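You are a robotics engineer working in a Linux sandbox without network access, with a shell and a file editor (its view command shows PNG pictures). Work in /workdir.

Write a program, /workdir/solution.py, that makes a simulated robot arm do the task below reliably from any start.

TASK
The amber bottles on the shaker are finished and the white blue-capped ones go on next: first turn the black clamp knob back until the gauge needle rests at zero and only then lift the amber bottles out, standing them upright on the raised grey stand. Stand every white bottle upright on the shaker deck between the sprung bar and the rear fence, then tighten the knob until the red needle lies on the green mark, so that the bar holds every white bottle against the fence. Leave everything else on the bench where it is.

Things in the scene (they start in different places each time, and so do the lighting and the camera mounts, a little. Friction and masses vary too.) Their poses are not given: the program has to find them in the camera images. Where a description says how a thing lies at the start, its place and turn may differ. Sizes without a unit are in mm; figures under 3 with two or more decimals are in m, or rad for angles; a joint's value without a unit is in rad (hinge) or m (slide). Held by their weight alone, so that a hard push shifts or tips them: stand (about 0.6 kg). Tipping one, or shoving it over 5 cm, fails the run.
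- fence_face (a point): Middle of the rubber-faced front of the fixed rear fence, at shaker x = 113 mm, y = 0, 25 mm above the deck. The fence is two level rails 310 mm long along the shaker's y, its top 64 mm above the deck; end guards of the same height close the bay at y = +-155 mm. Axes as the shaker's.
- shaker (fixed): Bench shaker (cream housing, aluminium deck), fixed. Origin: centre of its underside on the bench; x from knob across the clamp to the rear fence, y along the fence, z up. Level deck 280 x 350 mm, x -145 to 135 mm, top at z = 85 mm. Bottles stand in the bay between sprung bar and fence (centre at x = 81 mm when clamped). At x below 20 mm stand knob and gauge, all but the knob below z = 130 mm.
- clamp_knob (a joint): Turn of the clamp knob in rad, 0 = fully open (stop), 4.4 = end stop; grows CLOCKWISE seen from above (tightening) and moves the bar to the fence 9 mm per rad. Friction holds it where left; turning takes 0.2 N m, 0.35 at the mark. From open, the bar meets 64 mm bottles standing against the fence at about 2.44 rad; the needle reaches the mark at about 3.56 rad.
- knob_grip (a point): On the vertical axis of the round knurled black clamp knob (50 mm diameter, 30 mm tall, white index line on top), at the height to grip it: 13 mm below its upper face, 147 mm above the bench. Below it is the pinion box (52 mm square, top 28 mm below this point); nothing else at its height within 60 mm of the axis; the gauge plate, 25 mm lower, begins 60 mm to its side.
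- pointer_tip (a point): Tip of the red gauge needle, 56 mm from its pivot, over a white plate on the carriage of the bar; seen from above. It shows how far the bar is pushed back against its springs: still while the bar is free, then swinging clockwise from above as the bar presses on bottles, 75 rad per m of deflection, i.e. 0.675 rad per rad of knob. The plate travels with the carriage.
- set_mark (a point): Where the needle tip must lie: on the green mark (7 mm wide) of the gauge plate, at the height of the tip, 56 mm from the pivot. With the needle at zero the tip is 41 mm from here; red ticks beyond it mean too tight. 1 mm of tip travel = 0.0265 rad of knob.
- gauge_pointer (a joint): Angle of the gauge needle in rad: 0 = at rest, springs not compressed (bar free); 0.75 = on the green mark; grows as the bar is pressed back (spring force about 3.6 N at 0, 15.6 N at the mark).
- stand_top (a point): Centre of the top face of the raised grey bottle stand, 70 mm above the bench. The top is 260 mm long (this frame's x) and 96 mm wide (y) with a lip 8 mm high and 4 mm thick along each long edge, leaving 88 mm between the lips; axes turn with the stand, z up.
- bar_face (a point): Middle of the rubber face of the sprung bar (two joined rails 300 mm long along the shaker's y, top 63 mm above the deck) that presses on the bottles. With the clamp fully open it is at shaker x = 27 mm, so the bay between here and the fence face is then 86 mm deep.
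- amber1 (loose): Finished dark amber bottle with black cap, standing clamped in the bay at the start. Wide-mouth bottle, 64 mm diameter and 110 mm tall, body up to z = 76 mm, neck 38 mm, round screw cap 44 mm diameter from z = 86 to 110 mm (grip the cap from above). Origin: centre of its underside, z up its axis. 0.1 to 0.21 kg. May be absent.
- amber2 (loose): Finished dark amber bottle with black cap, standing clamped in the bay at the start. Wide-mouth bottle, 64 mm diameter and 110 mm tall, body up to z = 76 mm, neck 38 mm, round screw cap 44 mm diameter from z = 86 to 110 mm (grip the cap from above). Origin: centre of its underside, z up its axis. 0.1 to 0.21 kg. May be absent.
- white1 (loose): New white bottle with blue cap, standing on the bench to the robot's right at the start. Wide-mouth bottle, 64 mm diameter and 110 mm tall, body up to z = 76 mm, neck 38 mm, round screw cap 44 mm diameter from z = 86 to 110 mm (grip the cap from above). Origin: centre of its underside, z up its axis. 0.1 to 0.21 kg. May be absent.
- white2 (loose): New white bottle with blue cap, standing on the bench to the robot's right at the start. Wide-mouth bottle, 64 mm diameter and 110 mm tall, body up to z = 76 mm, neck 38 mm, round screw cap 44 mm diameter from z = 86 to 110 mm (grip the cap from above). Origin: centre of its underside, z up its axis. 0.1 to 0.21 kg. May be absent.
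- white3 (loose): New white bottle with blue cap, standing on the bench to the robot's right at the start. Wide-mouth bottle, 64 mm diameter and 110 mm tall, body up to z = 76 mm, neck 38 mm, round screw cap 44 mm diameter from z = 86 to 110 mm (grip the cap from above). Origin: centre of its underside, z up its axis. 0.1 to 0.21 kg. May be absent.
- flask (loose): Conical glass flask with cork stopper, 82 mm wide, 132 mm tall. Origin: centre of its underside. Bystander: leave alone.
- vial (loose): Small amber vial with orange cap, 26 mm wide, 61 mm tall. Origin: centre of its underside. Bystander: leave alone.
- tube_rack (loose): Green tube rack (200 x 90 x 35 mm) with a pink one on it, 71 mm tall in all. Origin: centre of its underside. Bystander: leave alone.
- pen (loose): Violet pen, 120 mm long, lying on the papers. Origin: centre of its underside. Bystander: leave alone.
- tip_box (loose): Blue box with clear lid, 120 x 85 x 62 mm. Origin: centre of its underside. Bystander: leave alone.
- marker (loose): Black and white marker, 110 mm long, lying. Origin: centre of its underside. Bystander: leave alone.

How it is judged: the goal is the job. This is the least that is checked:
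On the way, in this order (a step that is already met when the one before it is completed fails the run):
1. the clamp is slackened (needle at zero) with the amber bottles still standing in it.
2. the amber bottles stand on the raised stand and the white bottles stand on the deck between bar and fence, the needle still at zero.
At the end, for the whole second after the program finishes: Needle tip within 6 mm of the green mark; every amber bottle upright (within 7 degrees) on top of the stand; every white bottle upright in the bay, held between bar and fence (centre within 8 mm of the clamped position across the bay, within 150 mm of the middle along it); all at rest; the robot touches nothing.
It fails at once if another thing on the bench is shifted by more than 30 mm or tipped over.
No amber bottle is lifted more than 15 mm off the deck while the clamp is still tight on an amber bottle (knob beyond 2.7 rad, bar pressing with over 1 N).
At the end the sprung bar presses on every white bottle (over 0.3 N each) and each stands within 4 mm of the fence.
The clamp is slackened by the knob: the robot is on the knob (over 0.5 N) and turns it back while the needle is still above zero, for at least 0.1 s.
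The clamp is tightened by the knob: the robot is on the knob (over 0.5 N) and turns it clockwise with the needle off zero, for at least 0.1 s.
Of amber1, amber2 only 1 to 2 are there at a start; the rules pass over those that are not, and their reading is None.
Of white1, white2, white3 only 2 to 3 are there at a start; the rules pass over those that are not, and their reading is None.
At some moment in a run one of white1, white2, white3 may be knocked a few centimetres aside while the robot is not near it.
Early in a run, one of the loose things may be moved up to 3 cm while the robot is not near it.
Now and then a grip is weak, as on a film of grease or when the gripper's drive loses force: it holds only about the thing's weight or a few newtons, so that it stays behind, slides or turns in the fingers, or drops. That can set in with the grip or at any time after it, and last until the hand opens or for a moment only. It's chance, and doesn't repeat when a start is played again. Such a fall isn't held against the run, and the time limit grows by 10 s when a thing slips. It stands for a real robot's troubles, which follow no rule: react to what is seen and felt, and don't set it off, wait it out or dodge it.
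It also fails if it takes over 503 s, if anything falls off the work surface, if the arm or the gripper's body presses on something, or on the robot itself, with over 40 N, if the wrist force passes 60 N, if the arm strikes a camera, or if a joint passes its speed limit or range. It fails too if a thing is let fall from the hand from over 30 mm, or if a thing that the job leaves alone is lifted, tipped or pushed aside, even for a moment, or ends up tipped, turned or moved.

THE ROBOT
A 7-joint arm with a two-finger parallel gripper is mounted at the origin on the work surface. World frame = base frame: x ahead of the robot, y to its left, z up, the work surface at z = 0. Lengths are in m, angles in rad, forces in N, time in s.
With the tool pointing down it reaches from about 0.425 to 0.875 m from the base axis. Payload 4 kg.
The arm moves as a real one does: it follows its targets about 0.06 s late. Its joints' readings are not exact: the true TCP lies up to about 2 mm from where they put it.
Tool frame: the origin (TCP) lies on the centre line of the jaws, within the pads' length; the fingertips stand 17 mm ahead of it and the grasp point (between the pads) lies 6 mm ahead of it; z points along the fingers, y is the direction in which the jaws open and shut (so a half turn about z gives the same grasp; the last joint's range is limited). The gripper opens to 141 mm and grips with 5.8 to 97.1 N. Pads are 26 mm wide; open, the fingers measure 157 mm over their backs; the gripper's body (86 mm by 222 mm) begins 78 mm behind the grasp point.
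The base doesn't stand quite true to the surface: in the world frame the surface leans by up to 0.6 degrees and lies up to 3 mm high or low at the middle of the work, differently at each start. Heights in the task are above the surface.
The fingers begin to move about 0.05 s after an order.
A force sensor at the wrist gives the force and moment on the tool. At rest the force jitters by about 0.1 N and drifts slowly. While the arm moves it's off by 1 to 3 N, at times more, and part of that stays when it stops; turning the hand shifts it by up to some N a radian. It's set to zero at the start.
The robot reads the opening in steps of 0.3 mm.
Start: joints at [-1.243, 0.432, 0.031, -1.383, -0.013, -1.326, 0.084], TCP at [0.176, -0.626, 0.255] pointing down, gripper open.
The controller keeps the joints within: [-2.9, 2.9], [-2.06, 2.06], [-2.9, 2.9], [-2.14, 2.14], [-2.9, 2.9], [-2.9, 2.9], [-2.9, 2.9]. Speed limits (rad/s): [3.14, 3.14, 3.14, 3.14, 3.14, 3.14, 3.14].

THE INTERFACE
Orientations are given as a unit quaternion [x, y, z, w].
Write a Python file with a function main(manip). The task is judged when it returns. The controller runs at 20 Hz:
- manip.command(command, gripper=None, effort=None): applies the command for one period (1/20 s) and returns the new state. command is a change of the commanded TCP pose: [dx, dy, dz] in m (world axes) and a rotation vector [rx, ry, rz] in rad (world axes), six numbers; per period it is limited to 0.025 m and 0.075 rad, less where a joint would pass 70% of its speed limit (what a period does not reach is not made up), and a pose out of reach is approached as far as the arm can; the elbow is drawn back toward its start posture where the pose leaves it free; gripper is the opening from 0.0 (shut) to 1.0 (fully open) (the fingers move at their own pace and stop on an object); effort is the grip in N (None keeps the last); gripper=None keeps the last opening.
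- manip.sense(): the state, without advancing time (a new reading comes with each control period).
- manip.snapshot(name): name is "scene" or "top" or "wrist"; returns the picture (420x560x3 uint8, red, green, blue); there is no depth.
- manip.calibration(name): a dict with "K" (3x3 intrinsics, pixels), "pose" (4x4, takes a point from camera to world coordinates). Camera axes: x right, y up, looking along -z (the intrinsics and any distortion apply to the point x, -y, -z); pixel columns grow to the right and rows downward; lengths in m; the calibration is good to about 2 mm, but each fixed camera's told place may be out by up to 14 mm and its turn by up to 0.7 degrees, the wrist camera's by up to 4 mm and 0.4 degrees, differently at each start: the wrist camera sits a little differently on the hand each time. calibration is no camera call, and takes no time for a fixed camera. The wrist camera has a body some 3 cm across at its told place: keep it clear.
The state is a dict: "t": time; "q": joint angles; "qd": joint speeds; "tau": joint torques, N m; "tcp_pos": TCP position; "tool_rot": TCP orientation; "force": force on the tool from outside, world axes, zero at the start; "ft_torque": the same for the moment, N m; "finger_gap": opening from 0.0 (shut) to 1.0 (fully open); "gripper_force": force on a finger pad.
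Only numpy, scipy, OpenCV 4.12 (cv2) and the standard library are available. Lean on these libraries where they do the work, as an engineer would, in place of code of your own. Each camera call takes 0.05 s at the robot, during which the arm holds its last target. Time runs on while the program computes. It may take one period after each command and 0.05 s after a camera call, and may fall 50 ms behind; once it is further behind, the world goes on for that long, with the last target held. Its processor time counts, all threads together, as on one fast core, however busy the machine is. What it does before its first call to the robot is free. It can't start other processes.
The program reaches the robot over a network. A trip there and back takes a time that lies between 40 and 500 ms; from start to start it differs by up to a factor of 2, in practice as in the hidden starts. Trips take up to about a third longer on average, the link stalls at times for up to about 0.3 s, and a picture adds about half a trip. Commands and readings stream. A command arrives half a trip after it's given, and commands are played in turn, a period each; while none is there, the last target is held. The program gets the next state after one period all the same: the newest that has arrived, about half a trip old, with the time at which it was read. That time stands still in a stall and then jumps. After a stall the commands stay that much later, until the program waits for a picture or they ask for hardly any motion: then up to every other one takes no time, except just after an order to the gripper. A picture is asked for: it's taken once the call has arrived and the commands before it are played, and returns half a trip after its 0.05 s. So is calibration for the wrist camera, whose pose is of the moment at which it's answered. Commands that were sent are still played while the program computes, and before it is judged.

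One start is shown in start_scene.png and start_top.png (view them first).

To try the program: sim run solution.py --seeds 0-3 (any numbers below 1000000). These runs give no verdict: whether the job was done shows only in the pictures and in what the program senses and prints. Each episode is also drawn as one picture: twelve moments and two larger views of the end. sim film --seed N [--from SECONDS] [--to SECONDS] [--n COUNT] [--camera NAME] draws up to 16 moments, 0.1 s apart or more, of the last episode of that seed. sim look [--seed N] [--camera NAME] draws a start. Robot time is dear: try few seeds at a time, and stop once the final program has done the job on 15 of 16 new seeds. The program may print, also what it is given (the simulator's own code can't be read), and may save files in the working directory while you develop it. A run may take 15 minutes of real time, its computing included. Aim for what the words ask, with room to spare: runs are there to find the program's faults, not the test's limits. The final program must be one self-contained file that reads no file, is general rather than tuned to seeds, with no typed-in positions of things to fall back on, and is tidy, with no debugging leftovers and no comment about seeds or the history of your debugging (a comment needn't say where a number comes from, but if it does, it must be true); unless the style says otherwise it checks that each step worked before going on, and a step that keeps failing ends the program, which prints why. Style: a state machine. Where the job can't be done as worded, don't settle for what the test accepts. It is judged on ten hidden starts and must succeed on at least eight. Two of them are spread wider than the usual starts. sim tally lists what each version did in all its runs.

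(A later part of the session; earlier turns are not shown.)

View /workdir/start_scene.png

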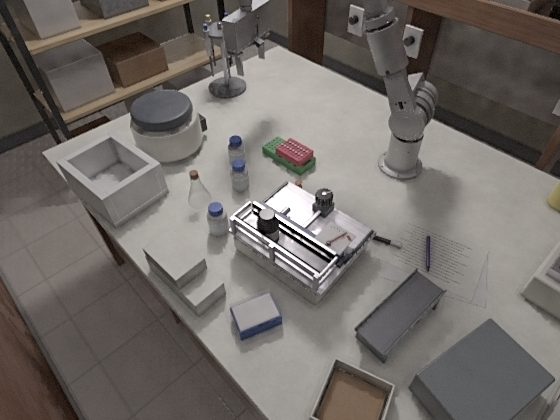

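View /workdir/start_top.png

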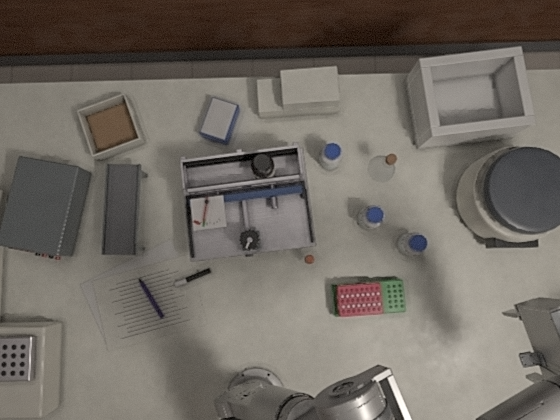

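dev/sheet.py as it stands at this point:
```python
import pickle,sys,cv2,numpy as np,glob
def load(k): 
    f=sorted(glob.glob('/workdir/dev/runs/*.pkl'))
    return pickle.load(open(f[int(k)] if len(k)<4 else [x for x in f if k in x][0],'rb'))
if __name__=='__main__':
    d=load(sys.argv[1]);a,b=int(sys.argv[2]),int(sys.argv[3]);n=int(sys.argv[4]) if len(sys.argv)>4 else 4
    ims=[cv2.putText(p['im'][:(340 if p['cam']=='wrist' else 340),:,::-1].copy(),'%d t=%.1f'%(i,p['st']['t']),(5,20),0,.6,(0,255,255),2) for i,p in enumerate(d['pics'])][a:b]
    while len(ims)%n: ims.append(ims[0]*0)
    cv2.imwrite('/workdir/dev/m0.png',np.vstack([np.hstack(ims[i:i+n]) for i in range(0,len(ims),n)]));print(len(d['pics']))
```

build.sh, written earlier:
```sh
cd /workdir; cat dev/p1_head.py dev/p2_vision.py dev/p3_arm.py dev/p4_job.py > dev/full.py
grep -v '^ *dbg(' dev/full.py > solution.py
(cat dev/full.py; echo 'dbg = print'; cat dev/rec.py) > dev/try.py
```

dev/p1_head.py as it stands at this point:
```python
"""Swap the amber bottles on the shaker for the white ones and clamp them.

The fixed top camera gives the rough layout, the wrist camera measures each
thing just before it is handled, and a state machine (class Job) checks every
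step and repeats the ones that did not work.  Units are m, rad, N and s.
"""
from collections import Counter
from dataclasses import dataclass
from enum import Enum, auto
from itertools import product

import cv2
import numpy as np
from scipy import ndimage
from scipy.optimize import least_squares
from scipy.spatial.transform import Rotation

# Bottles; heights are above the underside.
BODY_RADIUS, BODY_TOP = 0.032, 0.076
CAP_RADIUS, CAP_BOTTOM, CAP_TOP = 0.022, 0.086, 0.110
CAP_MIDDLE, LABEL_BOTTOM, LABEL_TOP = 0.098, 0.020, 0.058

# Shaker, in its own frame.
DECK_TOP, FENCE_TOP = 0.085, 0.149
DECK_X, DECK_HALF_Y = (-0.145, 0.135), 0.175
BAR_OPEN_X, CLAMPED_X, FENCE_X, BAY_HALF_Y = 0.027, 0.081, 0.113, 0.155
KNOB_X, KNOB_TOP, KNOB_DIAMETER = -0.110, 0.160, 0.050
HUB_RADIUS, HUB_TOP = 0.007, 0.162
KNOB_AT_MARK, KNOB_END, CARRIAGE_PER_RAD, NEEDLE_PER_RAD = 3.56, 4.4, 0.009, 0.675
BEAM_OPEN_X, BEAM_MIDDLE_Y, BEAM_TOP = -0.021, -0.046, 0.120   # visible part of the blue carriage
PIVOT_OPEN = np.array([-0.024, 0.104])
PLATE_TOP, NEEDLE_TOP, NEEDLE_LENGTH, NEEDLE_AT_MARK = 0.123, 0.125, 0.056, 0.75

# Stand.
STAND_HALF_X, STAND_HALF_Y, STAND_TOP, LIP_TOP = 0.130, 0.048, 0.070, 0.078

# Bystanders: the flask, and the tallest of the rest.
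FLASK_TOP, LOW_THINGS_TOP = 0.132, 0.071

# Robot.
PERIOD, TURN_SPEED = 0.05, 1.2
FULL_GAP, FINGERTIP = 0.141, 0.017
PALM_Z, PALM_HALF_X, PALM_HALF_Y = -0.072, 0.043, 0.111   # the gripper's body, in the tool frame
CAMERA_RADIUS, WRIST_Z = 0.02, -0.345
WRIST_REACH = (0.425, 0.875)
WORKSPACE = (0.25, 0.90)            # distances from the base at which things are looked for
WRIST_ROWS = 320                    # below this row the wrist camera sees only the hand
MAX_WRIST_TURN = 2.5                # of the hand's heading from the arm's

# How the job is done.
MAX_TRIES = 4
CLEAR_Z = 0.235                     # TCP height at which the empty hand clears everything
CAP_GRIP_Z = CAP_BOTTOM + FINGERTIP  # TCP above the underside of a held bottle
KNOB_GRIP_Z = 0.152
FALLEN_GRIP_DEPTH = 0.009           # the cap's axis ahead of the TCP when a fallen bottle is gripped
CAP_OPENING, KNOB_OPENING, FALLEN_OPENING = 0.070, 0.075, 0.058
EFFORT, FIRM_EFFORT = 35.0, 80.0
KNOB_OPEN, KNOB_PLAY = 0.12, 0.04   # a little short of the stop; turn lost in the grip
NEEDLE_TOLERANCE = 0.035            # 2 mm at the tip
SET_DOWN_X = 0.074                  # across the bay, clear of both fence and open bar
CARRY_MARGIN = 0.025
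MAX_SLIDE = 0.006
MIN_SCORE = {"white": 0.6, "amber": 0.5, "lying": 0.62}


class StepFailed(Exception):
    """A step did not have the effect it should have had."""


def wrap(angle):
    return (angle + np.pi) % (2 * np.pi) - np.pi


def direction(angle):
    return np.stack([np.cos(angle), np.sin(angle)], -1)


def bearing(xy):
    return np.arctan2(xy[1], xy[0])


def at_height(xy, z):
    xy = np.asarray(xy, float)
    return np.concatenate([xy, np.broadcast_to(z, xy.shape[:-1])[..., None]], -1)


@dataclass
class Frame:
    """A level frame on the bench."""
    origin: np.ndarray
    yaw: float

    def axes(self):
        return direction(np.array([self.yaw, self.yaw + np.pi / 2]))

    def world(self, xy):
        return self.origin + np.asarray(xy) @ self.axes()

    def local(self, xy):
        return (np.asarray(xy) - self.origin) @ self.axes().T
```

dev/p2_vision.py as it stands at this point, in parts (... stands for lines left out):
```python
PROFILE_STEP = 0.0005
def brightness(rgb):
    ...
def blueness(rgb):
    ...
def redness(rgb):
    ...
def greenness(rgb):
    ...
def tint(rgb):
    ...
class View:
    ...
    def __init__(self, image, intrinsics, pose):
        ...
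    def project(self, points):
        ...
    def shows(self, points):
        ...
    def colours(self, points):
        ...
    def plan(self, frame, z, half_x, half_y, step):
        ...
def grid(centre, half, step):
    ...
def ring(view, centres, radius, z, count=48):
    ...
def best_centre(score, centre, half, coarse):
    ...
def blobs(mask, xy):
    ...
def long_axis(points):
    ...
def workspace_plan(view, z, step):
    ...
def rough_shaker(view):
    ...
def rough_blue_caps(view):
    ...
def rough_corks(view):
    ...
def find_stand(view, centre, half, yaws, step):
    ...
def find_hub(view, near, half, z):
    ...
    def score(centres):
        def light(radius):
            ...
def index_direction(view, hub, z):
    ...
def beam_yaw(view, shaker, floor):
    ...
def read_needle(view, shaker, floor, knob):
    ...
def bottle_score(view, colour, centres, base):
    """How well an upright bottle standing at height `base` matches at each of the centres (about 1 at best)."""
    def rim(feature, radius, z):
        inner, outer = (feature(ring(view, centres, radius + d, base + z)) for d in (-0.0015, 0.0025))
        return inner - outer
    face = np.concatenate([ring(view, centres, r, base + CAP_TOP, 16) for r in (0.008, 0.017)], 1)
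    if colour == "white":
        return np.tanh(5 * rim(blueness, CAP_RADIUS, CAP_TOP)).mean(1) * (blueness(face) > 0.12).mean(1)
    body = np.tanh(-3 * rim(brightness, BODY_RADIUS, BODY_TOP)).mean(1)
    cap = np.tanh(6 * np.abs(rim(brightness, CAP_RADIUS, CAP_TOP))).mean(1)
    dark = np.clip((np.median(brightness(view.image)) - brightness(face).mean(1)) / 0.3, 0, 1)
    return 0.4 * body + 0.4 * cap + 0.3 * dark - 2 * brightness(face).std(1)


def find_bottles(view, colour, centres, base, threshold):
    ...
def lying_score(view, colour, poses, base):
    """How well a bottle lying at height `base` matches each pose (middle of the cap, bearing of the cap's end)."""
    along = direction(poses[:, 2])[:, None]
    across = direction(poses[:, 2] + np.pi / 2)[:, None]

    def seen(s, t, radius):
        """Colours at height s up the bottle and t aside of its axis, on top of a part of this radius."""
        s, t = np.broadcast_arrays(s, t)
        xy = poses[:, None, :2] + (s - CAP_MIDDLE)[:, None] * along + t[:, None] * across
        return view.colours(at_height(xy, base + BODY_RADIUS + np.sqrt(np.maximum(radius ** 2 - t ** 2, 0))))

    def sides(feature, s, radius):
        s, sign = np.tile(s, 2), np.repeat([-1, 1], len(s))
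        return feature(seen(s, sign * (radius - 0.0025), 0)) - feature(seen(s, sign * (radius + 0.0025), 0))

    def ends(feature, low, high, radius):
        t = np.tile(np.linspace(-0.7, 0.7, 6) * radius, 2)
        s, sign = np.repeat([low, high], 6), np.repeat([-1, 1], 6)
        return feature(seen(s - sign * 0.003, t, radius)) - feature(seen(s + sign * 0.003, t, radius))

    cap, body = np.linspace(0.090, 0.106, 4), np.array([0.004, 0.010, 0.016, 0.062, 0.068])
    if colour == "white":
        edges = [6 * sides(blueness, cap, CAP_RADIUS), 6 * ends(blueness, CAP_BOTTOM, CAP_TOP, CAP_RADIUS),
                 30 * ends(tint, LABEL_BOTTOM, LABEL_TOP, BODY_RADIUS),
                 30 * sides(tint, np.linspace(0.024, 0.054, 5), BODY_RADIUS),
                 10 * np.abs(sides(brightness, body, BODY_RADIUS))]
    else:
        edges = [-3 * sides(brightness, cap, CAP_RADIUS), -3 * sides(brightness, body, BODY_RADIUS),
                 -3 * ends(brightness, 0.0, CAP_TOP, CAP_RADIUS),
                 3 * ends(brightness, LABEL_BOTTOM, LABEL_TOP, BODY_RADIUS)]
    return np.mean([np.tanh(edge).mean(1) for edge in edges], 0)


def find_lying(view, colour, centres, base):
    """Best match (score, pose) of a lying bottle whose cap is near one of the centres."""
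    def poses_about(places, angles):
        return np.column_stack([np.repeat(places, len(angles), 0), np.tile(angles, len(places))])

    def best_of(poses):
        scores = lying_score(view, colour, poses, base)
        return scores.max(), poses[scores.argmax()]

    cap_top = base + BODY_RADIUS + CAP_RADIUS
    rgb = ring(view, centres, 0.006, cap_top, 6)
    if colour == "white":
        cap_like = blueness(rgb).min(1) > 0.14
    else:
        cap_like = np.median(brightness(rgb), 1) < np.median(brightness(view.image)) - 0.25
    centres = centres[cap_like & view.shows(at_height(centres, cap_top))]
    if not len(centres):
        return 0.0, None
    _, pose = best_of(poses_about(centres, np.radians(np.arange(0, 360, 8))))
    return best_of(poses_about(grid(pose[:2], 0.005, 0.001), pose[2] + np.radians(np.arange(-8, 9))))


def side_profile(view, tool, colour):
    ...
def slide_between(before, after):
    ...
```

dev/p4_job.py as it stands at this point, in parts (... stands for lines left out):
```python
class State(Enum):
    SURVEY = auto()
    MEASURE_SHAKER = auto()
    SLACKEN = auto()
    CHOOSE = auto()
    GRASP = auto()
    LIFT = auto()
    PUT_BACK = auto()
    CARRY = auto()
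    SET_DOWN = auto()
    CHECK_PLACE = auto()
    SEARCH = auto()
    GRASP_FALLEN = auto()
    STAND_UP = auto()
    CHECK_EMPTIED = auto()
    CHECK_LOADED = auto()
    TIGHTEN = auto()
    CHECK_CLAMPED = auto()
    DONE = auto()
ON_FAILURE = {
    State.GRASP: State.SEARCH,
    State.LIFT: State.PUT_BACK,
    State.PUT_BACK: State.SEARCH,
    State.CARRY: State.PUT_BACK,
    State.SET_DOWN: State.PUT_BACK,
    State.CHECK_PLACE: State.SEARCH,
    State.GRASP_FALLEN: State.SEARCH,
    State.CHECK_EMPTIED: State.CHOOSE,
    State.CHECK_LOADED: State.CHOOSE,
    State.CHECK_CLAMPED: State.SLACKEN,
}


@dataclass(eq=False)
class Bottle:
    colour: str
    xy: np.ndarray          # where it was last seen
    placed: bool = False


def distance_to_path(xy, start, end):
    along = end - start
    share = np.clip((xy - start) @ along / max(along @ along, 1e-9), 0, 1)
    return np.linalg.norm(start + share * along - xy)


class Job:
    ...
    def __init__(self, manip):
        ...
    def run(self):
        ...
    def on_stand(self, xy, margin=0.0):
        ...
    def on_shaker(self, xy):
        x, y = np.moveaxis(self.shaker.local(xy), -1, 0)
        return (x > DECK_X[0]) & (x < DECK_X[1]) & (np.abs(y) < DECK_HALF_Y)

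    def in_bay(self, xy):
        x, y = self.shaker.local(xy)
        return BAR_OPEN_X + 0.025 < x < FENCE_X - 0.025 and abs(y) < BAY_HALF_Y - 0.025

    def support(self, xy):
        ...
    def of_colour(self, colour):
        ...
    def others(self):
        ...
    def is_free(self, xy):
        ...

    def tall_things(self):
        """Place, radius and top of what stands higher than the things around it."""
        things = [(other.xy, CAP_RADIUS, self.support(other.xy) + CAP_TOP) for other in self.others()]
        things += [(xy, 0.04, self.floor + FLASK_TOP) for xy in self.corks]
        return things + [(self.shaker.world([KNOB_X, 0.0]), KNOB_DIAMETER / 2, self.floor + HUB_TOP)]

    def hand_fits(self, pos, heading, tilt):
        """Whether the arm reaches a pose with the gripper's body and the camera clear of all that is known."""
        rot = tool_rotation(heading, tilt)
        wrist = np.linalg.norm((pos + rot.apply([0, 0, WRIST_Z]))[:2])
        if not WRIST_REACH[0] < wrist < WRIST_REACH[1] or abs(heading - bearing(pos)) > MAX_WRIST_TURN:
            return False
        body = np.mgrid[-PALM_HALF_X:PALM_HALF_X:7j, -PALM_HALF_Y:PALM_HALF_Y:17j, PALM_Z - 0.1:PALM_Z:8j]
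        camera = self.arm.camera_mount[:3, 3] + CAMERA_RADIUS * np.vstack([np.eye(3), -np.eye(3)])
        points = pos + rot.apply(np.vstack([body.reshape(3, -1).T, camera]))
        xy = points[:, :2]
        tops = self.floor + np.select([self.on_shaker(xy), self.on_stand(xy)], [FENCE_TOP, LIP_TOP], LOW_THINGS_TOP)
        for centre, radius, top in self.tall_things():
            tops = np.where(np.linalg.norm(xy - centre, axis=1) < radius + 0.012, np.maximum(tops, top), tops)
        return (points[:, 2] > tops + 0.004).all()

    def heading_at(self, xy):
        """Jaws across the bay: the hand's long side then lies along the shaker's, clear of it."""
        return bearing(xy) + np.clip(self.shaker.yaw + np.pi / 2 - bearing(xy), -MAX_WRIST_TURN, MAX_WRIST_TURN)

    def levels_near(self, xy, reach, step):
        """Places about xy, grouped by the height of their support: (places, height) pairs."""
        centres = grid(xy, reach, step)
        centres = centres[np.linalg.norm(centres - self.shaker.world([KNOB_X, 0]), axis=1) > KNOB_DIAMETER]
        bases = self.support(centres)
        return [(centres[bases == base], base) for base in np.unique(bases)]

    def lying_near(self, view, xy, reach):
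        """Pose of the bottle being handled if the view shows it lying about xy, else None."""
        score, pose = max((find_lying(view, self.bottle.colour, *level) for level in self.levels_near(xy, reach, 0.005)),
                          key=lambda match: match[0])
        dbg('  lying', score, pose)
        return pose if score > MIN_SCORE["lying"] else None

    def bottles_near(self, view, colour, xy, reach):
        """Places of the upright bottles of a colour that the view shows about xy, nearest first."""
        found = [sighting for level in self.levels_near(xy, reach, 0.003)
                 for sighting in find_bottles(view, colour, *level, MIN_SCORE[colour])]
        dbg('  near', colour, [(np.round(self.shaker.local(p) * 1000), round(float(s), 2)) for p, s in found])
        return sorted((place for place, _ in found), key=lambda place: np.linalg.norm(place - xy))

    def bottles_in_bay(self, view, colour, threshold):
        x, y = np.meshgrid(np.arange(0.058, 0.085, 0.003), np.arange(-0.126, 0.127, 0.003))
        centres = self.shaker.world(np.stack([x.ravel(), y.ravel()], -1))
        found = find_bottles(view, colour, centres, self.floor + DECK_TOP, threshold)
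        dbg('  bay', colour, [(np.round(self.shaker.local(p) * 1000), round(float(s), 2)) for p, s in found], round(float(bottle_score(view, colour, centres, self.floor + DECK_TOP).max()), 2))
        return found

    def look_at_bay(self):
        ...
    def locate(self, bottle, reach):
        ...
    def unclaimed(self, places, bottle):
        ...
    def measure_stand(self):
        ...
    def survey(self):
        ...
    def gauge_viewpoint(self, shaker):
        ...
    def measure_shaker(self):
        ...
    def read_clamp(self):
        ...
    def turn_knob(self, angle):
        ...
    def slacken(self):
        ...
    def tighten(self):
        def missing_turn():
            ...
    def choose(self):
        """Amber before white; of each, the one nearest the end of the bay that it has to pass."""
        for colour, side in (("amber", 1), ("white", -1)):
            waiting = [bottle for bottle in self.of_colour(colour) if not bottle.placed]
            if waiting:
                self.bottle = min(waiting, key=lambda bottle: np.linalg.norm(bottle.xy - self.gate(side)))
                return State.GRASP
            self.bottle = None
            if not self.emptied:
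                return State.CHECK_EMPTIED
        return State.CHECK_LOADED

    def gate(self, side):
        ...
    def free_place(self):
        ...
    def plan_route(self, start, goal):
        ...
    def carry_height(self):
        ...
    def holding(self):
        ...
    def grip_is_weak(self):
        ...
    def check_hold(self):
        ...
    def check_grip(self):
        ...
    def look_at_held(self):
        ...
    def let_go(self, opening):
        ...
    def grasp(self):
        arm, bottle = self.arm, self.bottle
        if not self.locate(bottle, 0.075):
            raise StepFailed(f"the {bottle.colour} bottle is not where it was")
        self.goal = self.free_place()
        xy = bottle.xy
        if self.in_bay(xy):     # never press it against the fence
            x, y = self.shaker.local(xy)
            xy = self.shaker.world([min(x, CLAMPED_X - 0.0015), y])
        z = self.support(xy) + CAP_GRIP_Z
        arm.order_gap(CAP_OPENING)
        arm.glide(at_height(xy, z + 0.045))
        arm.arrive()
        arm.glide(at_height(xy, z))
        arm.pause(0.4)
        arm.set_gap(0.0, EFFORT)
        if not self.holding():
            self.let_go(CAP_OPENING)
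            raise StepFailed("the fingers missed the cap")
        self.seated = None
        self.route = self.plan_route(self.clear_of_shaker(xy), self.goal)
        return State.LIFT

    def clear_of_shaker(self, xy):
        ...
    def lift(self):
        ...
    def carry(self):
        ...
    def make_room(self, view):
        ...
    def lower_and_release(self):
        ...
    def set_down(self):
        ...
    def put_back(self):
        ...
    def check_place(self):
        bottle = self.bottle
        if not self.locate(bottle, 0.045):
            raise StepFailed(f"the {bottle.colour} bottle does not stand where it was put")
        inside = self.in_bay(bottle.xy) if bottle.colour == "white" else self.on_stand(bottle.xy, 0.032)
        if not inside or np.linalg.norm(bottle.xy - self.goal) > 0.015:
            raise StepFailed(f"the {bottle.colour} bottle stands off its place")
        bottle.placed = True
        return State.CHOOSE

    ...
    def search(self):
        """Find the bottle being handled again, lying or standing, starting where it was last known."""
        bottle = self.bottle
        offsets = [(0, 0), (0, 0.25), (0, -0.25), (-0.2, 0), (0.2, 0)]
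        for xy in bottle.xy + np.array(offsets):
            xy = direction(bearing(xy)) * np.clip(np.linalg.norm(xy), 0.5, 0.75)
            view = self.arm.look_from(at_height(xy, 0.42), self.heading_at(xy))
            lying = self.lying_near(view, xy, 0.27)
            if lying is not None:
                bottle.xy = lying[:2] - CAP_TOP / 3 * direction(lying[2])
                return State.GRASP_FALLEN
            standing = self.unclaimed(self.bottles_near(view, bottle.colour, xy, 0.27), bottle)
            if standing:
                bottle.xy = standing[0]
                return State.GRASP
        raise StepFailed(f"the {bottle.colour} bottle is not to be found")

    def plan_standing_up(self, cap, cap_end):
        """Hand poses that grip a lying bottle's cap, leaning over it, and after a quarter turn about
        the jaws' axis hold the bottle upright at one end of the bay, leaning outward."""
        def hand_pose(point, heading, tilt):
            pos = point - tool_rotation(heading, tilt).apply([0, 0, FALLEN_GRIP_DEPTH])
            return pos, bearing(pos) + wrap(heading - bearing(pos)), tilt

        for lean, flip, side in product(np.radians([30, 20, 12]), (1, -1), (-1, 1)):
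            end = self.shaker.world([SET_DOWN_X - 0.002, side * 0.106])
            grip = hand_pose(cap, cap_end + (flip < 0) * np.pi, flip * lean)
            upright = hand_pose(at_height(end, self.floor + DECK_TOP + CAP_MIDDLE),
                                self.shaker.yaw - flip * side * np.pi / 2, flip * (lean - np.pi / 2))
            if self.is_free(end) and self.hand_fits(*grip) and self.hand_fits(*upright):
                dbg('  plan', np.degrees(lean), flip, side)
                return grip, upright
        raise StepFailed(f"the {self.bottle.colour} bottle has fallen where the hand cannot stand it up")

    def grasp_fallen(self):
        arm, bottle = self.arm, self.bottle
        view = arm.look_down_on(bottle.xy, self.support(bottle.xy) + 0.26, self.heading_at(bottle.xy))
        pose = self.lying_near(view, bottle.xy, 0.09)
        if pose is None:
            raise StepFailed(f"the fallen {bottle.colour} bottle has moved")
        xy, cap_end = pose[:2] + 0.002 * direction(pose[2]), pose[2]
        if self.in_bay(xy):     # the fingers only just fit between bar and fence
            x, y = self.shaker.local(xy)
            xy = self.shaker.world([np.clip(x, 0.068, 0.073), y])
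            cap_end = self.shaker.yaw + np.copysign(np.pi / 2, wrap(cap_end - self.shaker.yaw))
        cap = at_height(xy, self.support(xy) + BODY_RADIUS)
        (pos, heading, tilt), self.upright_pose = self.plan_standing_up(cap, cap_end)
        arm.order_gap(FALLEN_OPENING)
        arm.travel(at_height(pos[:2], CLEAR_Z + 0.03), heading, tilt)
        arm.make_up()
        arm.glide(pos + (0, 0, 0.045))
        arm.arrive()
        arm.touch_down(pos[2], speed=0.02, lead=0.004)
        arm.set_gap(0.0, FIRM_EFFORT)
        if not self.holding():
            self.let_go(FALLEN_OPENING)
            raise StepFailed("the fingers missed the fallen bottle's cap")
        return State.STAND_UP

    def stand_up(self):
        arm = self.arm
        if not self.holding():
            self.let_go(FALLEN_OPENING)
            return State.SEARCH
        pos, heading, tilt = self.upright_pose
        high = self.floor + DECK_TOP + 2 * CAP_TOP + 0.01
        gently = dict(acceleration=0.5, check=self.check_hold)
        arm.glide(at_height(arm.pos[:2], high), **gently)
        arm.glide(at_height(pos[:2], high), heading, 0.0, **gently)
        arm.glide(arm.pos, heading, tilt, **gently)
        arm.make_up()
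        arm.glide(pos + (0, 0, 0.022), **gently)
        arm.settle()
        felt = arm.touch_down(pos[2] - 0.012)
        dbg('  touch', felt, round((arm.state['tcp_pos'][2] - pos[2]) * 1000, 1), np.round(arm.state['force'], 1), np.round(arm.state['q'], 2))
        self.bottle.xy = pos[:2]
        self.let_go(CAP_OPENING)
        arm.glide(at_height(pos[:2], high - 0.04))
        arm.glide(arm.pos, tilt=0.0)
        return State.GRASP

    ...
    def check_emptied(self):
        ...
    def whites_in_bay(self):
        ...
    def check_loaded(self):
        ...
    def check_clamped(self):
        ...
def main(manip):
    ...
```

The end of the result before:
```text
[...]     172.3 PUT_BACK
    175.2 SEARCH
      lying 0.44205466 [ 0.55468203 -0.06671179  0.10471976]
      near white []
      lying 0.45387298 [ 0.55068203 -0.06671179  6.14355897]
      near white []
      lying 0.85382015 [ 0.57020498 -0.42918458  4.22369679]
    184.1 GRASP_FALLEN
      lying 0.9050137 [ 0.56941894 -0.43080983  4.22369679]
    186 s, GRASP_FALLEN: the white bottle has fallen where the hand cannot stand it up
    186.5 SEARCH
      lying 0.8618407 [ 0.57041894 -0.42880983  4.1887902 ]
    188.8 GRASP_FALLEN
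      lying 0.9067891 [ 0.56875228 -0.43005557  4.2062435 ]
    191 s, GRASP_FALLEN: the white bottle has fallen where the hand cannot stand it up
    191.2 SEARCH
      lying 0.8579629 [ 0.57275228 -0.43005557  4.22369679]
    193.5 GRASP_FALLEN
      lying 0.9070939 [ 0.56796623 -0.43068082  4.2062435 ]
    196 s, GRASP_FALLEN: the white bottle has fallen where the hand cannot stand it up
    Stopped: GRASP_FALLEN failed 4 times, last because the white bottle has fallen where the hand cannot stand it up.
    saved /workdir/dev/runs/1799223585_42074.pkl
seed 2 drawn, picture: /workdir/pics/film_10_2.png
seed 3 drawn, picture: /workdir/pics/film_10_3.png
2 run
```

```bash
cd /workdir/dev; python3 - <<'E'
from sheet import *
ims=[]
for k,f in (('1799223494',lambda t:64<t<88),('1799223585',lambda t:90<t<118 or 147<t<157 or 174<t<187)):
    d=load(k);P=d['pics']
    for i,p in enumerate(P):
        if f(p['st']['t']): ims.append(cv2.putText(p['im'][:330,:,::-1].copy(),'%s %d t=%.0f'%(k[-2:],i,p['st']['t']),(5,20),0,.6,(0,255,255),2))
while len(ims)%4: ims.append(ims[0]*0)
cv2.imwrite('m0.png',np.vstack([np.hstack(ims[i:i+4]) for i in range(0,len(ims),4)]))
E
cd ..; sim film --seed 3 --from 62 --to 82 --n 16 --camera wrist
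```

View /workdir/dev/m0.png

```text
picture: /workdir/pics/part_0_3.png
```

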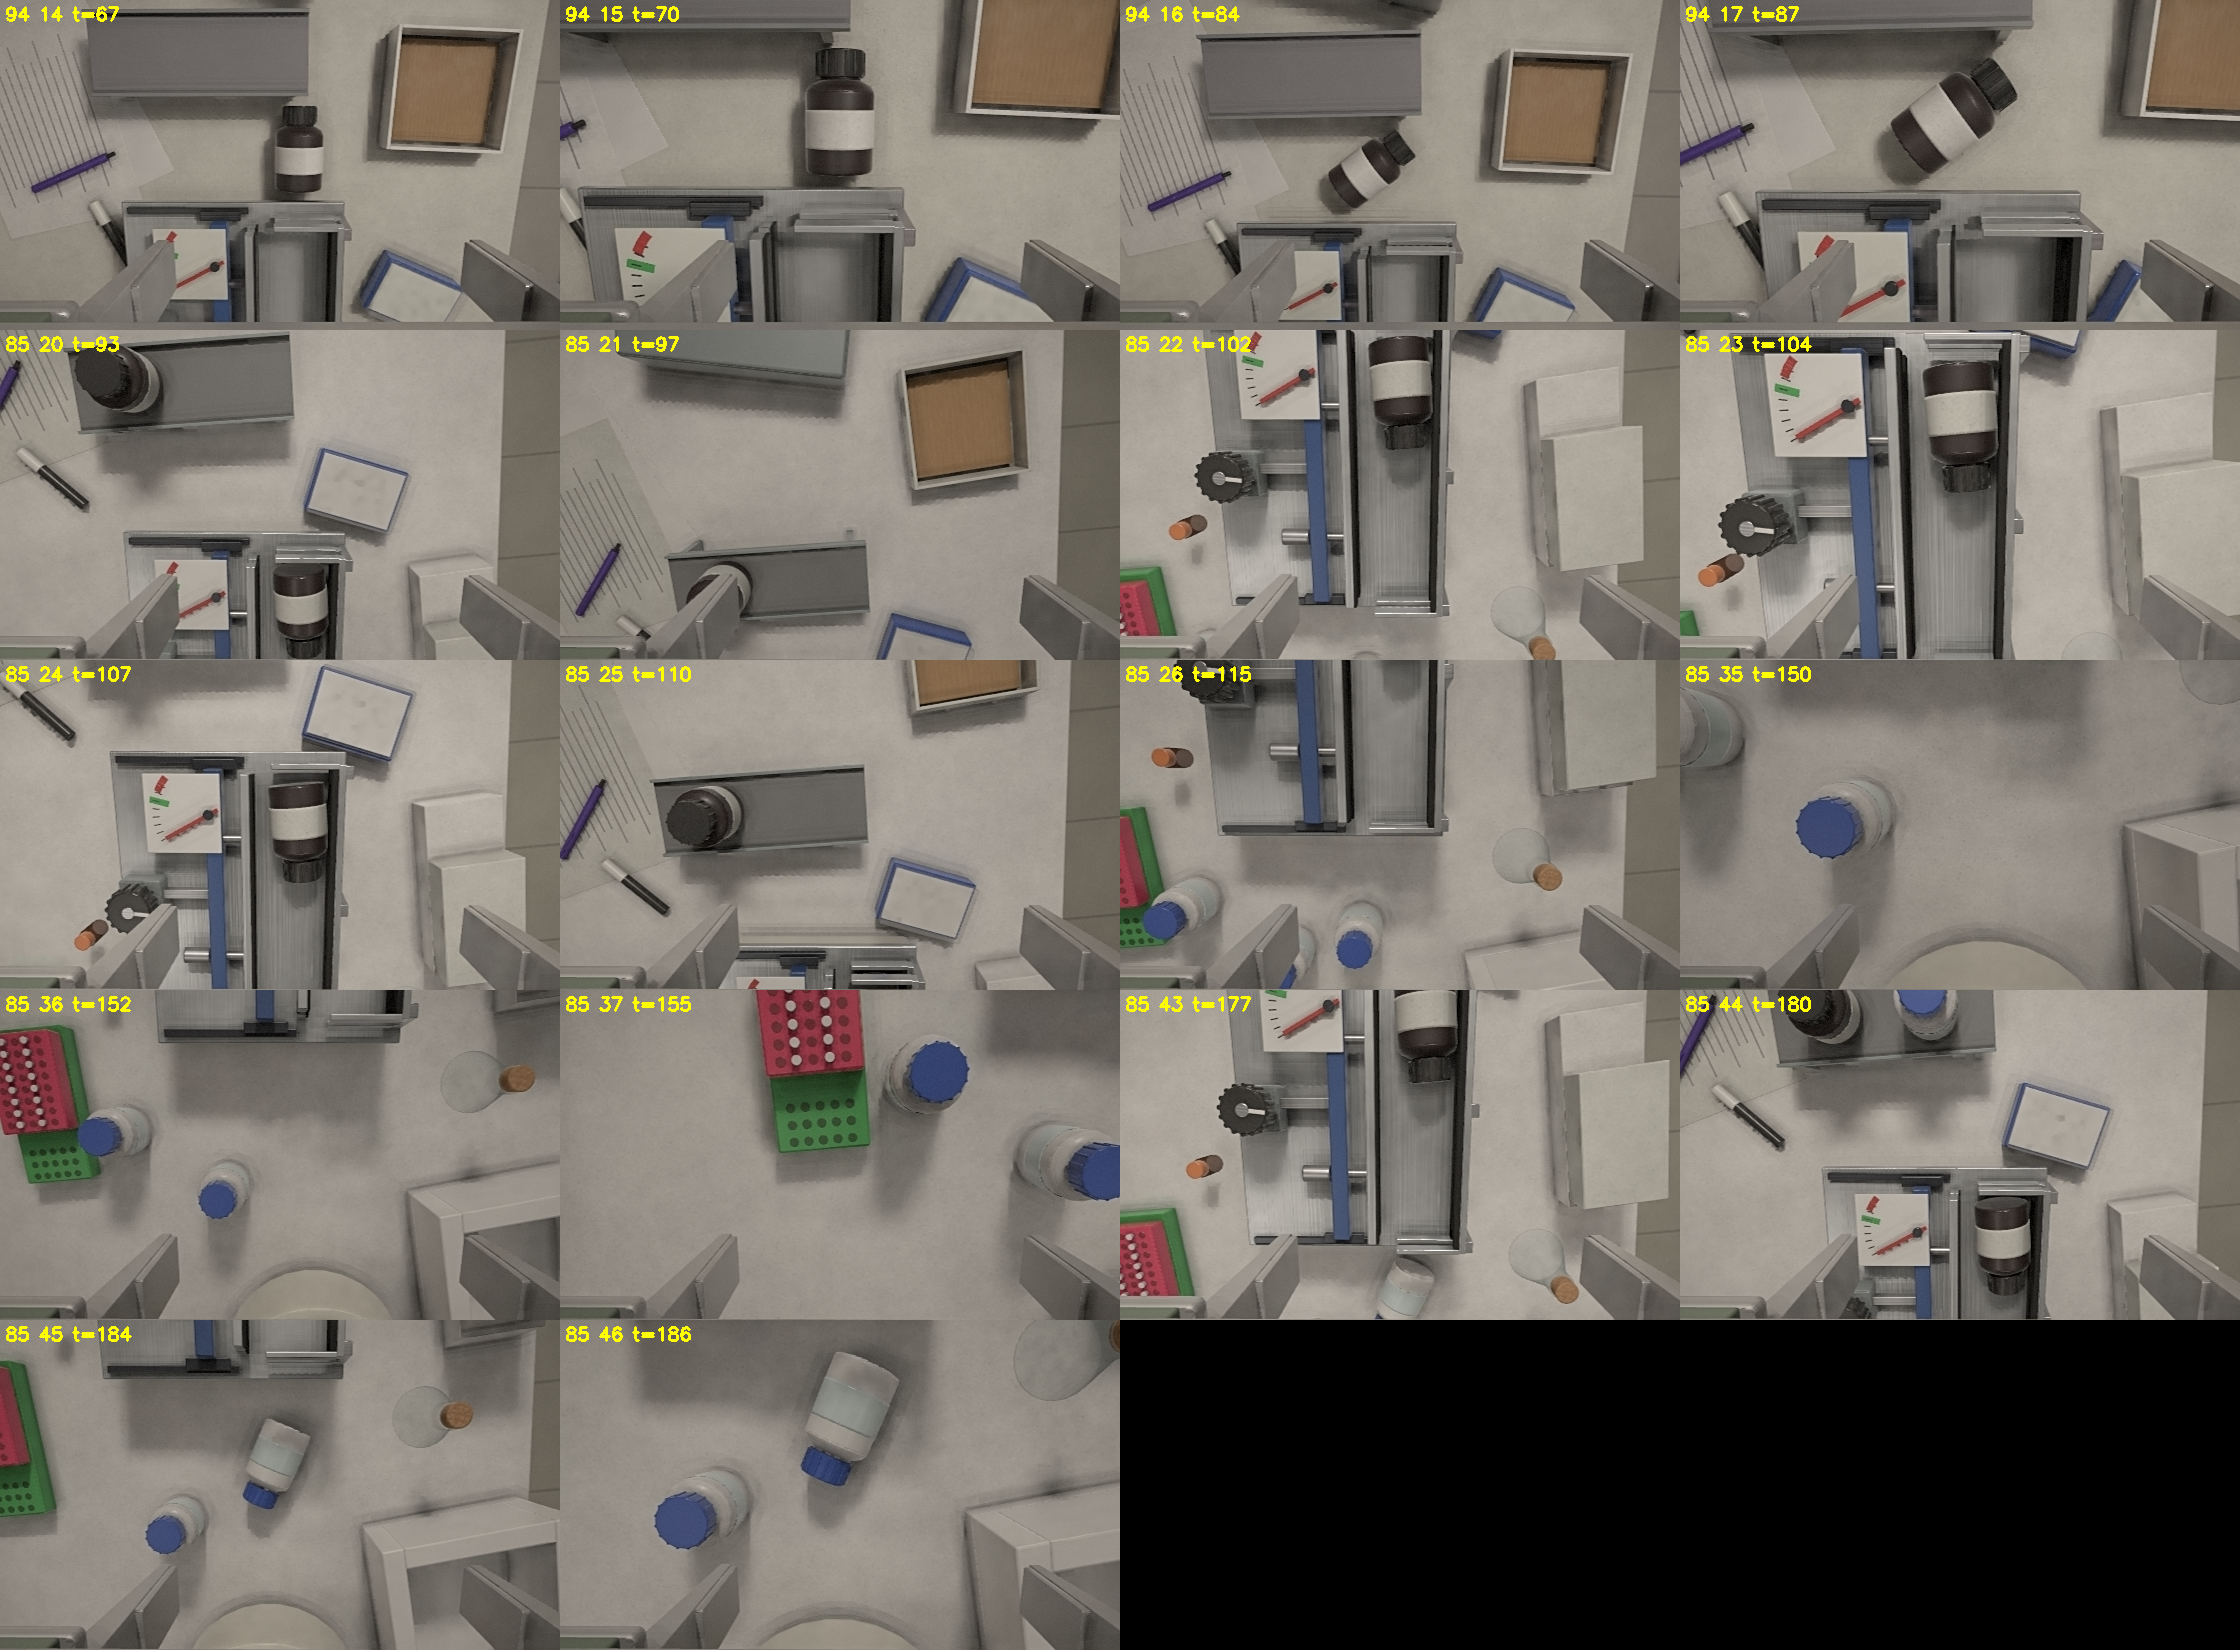

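View /workdir/pics/part_0_3.png

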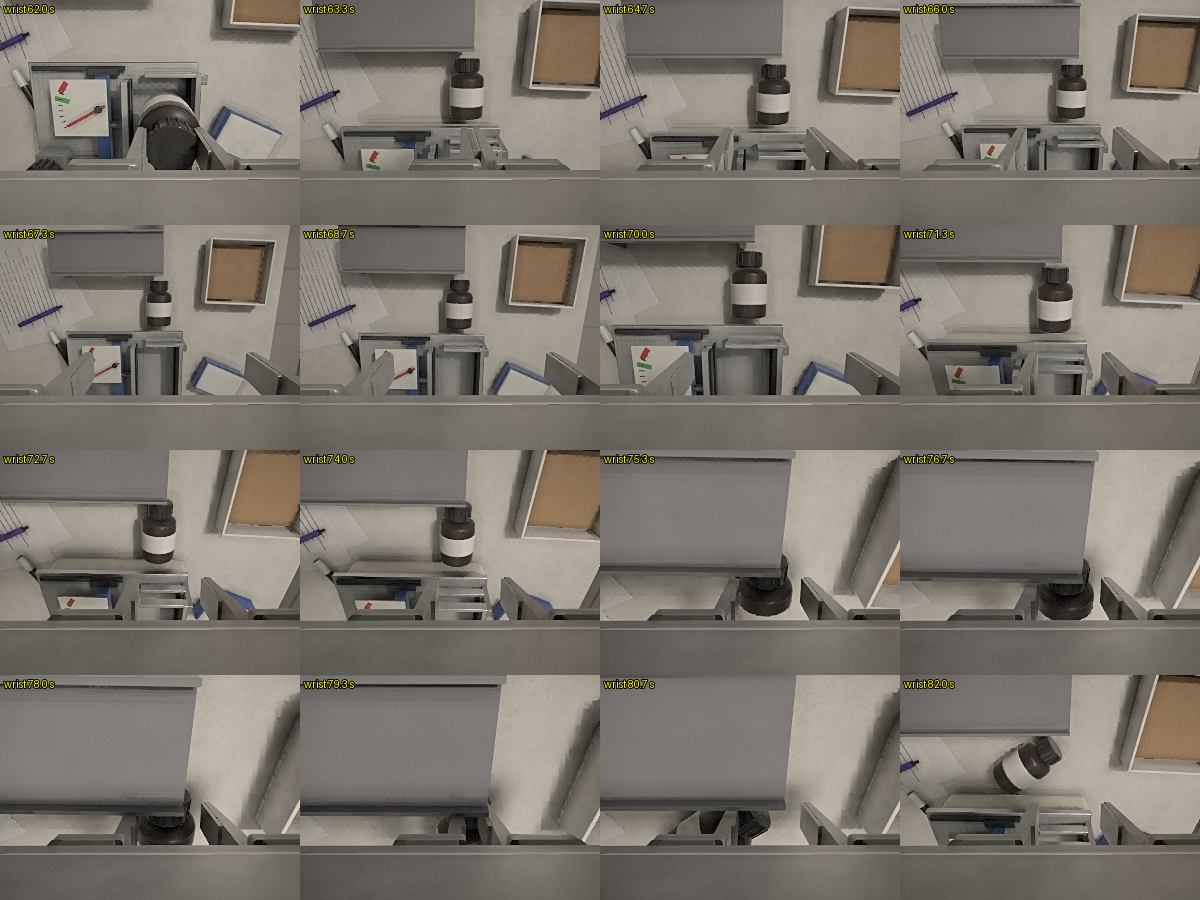

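```bash
cd /workdir; python3 - <<'E'
def rep(s,a,b):
    assert s.count(a)==1,(s.count(a),a); return s.replace(a,b)
h=open('dev/p1_head.py').read()
h=rep(h,"DECK_TOP, FENCE_TOP = 0.085, 0.149\n","DECK_TOP, GAUGE_TOP, FENCE_TOP = 0.085, 0.130, 0.149\n")
h=rep(h,"DECK_X, DECK_HALF_Y = (-0.145, 0.135), 0.175\n","DECK_X, DECK_HALF_Y, GUARD_HALF_Y = (-0.145, 0.135), 0.175, 0.168\n")
h=rep(h,"FULL_GAP, FINGERTIP = 0.141, 0.017\n","FULL_GAP, FINGERTIP, FINGER_HALF_X, FINGER_THICKNESS = 0.141, 0.017, 0.013, 0.008\n")
h=rep(h,'"lying": 0.62','"lying": 0.6')
open('dev/p1_head.py','w').write(h)
v=open('dev/p2_vision.py').read()
v=rep(v,'''    if colour == "white":
        return np.tanh(5 * rim(blueness, CAP_RADIUS, CAP_TOP)).mean(1) * (blueness(face) > 0.12).mean(1)
''','''    blue = (blueness(face) > 0.12).mean(1)
    if colour == "white":
        return np.tanh(5 * rim(blueness, CAP_RADIUS, CAP_TOP)).mean(1) * blue
''')
v=rep(v,"- 2 * brightness(face).std(1)","- 2 * brightness(face).std(1) - blue")
v=rep(v,'''                 -3 * ends(brightness, 0.0, CAP_TOP, CAP_RADIUS),
                 3 * ends(brightness, LABEL_BOTTOM, LABEL_TOP, BODY_RADIUS)]
''','''                 -3 * ends(brightness, 0.0, CAP_TOP, CAP_RADIUS),
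                 2 * ends(brightness, LABEL_BOTTOM, LABEL_TOP, BODY_RADIUS),
                 1.5 * (brightness(seen(np.linspace(0.026, 0.052, 5), 0.0, BODY_RADIUS))
                        - brightness(seen(np.array([0.006, 0.014, 0.064, 0.072, 0.098]), 0.0, BODY_RADIUS)))]
''')
v=rep(v,'''    _, pose = best_of(poses_about(centres, np.radians(np.arange(0, 360, 8))))
    return best_of(poses_about(grid(pose[:2], 0.005, 0.001), pose[2] + np.radians(np.arange(-8, 9))))
''','''    _, pose = best_of(poses_about(centres, np.radians(np.arange(0, 360, 6))))
    return best_of(poses_about(grid(pose[:2], 0.006, 0.001), pose[2] + np.radians(np.arange(-8, 9))))
''')
open('dev/p2_vision.py','w').write(v)
j=open('dev/p4_job.py').read()
j=rep(j,"    placed: bool = False\n","    placed: bool = False\n    fallen: bool = False\n")
j=rep(j,'''        x, y = self.shaker.local(xy)
        return BAR_OPEN_X + 0.025 < x < FENCE_X - 0.025 and abs(y) < BAY_HALF_Y - 0.025
''','''        x, y = np.moveaxis(self.shaker.local(xy), -1, 0)
        return (x > BAR_OPEN_X + 0.015) & (x < FENCE_X - 0.015) & (np.abs(y) < BAY_HALF_Y)
''')
i0=j.index("    def hand_fits(");i1=j.index("    def heading_at(")
j=j[:i0]+'''    def skyline(self, xy):
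        """Height of the known things at each of the places."""
        x, y = self.shaker.local(xy).T
        fittings = self.on_shaker(xy) & (np.abs(y) < GUARD_HALF_Y)
        tops = self.floor + np.select([fittings & (x > 0), fittings, self.on_shaker(xy), self.on_stand(xy, -0.004)],
                                      [FENCE_TOP, GAUGE_TOP, DECK_TOP, LIP_TOP])
        for centre, radius, top in self.tall_things():
            tops = np.where(np.linalg.norm(xy - centre, axis=1) < radius + 0.012, np.maximum(tops, top), tops)
        return tops

    def hand_fits(self, pos, heading, tilt):
        """Whether the arm reaches a pose with fingers, gripper body and camera clear of all that is known."""
        rot = tool_rotation(heading, tilt)
        wrist = np.linalg.norm((pos + rot.apply([0, 0, WRIST_Z]))[:2])
        if not WRIST_REACH[0] < wrist < WRIST_REACH[1] or abs(heading - bearing(pos)) > MAX_WRIST_TURN:
            return False

        def block(half_x, half_y, front, back):
            return np.mgrid[-half_x:half_x:7j, -half_y:half_y:17j, front:back:9j].reshape(3, -1).T

        camera = self.arm.camera_mount[:3, 3] + CAMERA_RADIUS * np.vstack([np.eye(3), -np.eye(3)])
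        body = pos + rot.apply(np.vstack([block(PALM_HALF_X, PALM_HALF_Y, PALM_Z, PALM_Z - 0.1), camera]))
        fingers = pos + rot.apply(block(FINGER_HALF_X, FALLEN_OPENING / 2 + FINGER_THICKNESS, FINGERTIP, PALM_Z))
        if self.in_bay(pos[:2]):
            fingers = fingers[fingers[:, 2] > self.floor + FENCE_TOP + 0.005]
        points = np.vstack([body, fingers])
        return (body[:, 2].min() > self.floor + LOW_THINGS_TOP + 0.004
                and (points[:, 2] > self.skyline(points[:, :2]) + 0.004).all())

'''+j[i1:]
i0=j.index("    def levels_near(");i1=j.index("    def bottles_near(")
j=j[:i0]+'''    def levels_near(self, xy, reach, step):
        """Places about xy where a bottle can rest, as (places, height of their support) pairs."""
        centres = grid(xy, reach, step)
        centres = centres[self.in_bay(centres) | ~self.on_shaker(centres)]
        bases = self.support(centres)
        return [(centres[bases == base], base) for base in np.unique(bases)]

    def lying_near(self, view, xy, reach):
        """Pose of the bottle being handled if the view shows it lying about xy, else None."""
        upright = self.bottles_near(view, self.bottle.colour, xy, reach + 0.05)
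        caps = [view.project(at_height(place, self.support(place) + CAP_TOP)) for place in upright]
        matches = [(0.0, None)]
        for centres, base in self.levels_near(xy, reach, 0.004):
            for cap in caps:
                pixels = view.project(at_height(centres, base + BODY_RADIUS))
                centres = centres[np.linalg.norm(pixels - cap, axis=1) > 35]
            if len(centres):
                matches.append(find_lying(view, self.bottle.colour, centres, base))
        score, pose = max(matches, key=lambda match: match[0])
        dbg('  lying', score, pose)
        return pose if score > MIN_SCORE["lying"] else None

'''+j[i1:]
j=rep(j,'''                self.bottle = min(waiting, key=lambda bottle: np.linalg.norm(bottle.xy - self.gate(side)))
                return State.GRASP
''','''                self.bottle = min(waiting, key=lambda b: (b.fallen, np.linalg.norm(b.xy - self.gate(side))))
                return State.SEARCH if self.bottle.fallen else State.GRASP
''')
j=rep(j,'''            lying = self.lying_near(view, xy, 0.27)
            if lying is not None:
                bottle.xy = lying[:2] - CAP_TOP / 3 * direction(lying[2])
                return State.GRASP_FALLEN
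            standing = self.unclaimed(self.bottles_near(view, bottle.colour, xy, 0.27), bottle)
            if standing:
                bottle.xy = standing[0]
                return State.GRASP
''','''            standing = self.unclaimed(self.bottles_near(view, bottle.colour, xy, 0.27), bottle)
            if standing:
                bottle.xy, bottle.fallen = standing[0], False
                return State.GRASP
            lying = self.lying_near(view, xy, 0.27)
            if lying is not None:
                bottle.xy, bottle.fallen = lying[:2] - CAP_TOP / 3 * direction(lying[2]), True
                return State.GRASP_FALLEN
''')
j=rep(j,"(0, 0.25), (0, -0.25)","(0, -0.22), (0, 0.22)")
j=rep(j,'''                return grip, upright
        raise StepFailed(f"the {self.bottle.colour} bottle has fallen where the hand cannot stand it up")
''','''                return grip, upright
        return None
''')
j=rep(j,'''        the jaws' axis hold the bottle upright at one end of the bay, leaning outward."""''','''        the jaws' axis hold the bottle upright at one end of the bay, leaning outward; None if none fit."""''')
j=rep(j,'''        (pos, heading, tilt), self.upright_pose = self.plan_standing_up(cap, cap_end)
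''','''        plan = self.plan_standing_up(cap, cap_end)
        if plan is None:
            standing = [other for other in self.of_colour(bottle.colour) if not (other.placed or other.fallen)]
            if standing and not self.in_bay(xy):
                return State.CHOOSE     # moving the others first makes room
            raise StepFailed(f"the {bottle.colour} bottle has fallen where the hand cannot stand it up")
        (pos, heading, tilt), self.upright_pose = plan
''')
j=rep(j,'''        arm.touch_down(pos[2], speed=0.02, lead=0.004)
''','''        if arm.touch_down(pos[2], speed=0.02, lead=0.004) and arm.pos[2] > pos[2] + 0.006:
            self.let_go(FALLEN_OPENING)
            raise StepFailed("something is in the fingers' way")
''')
j=rep(j,'''        self.bottle.xy = pos[:2]
        self.let_go(CAP_OPENING)
''','''        self.bottle.xy, self.bottle.fallen = pos[:2], False
        self.let_go(CAP_OPENING)
''')
j=rep(j,'''        inside = self.in_bay(bottle.xy) if bottle.colour == "white" else self.on_stand(bottle.xy, 0.032)
''','''        inside = self.in_bay(bottle.xy) if bottle.colour == "white" else self.on_stand(bottle.xy, BODY_RADIUS)
''')
open('dev/p4_job.py','w').write(j)
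E
sh dev/build.sh; cd dev; cat > t3.py <<'E'
import full; from full import *
from sheet import load
full.dbg=print
np.set_printoptions(precision=3,suppress=True)
def job(o,yaw,fl,so,sy):
    J=Job.__new__(Job);J.shaker=Frame(np.array(o),yaw);J.floor=fl;J.stand=Frame(np.array(so),sy);J.bottles=[];J.corks=[];return J
for k,J,idx in (('1799223585',job([0.5656,-0.1071],-.0986,-.0027,[.5373,.249],-.035),[(i,'amber') for i in range(20,27)]+[(i,'white') for i in (36,37,43,44,45,46)]),('1799223494',job([.5535,.051],.022,0,[.504,.399],.035),[(i,'amber') for i in range(14,18)])):
    d=load(k);K=d['cal']['wrist'][0]['K']
    for i,col in idx:
        p=d['pics'][i];v=View(p['im'],K,p['view']);J.bottle=Bottle(col,None);print(i,col);J.lying_near(v,p['st']['tcp_pos'][:2],.27)
E
time python3 t3.py
```

```text
20 amber
  near amber [(array([-118.,  351.]), 0.88)]
  lying 0.4891203 [0.643 0.007 4.224]
21 amber
  near amber []
  lying 0.42782173 [0.869 0.409 5.044]
22 amber
  near amber []
  lying 0.7721003 [ 0.651 -0.075  4.695]
23 amber
  near amber []
  lying 0.7484185 [ 0.651 -0.075  4.695]
24 amber
  near amber []
  lying 0.84135073 [ 0.651 -0.075  4.695]
25 amber
  near amber [(array([-119.,  351.]), 0.8)]
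  lying 0.43312836 [0.499 0.253 1.484]
26 amber
  near amber []
  lying 0.31980982 [ 0.571 -0.449  0.244]
36 white
  near white [(array([ -76., -358.]), 0.84), (array([-214., -283.]), 0.81)]
  lying 0.0 None
37 white
  near white [(array([-216., -283.]), 0.96), (array([ -88., -356.]), 0.61)]
  lying 0.0 None
43 white
  near white []
  lying 0.0 None
44 white
  near white []
  lying 0.0 None
45 white
  near white [(array([ -76., -357.]), 0.78)]
  lying 0.852595 [ 0.57  -0.429  4.206]
46 white
  near white [(array([ -77., -358.]), 0.82)]
  lying 0.9034044 [ 0.569 -0.43   4.224]
14 amber
  near amber []
  lying 0.83314687 [0.63  0.33  1.588]
15 amber
  near amber [(array([269.,  86.]), 0.51)]
  lying 0.81526154 [0.628 0.333 1.606]
16 amber
  near amber []
  lying 0.89354885 [0.61  0.317 0.681]
17 amber
  near amber [(array([220.,  87.]), 0.51)]
  lying 0.8422667 [0.611 0.317 0.646]

real	0m11.793s
user	0m12.159s
sys	0m1.067s
```

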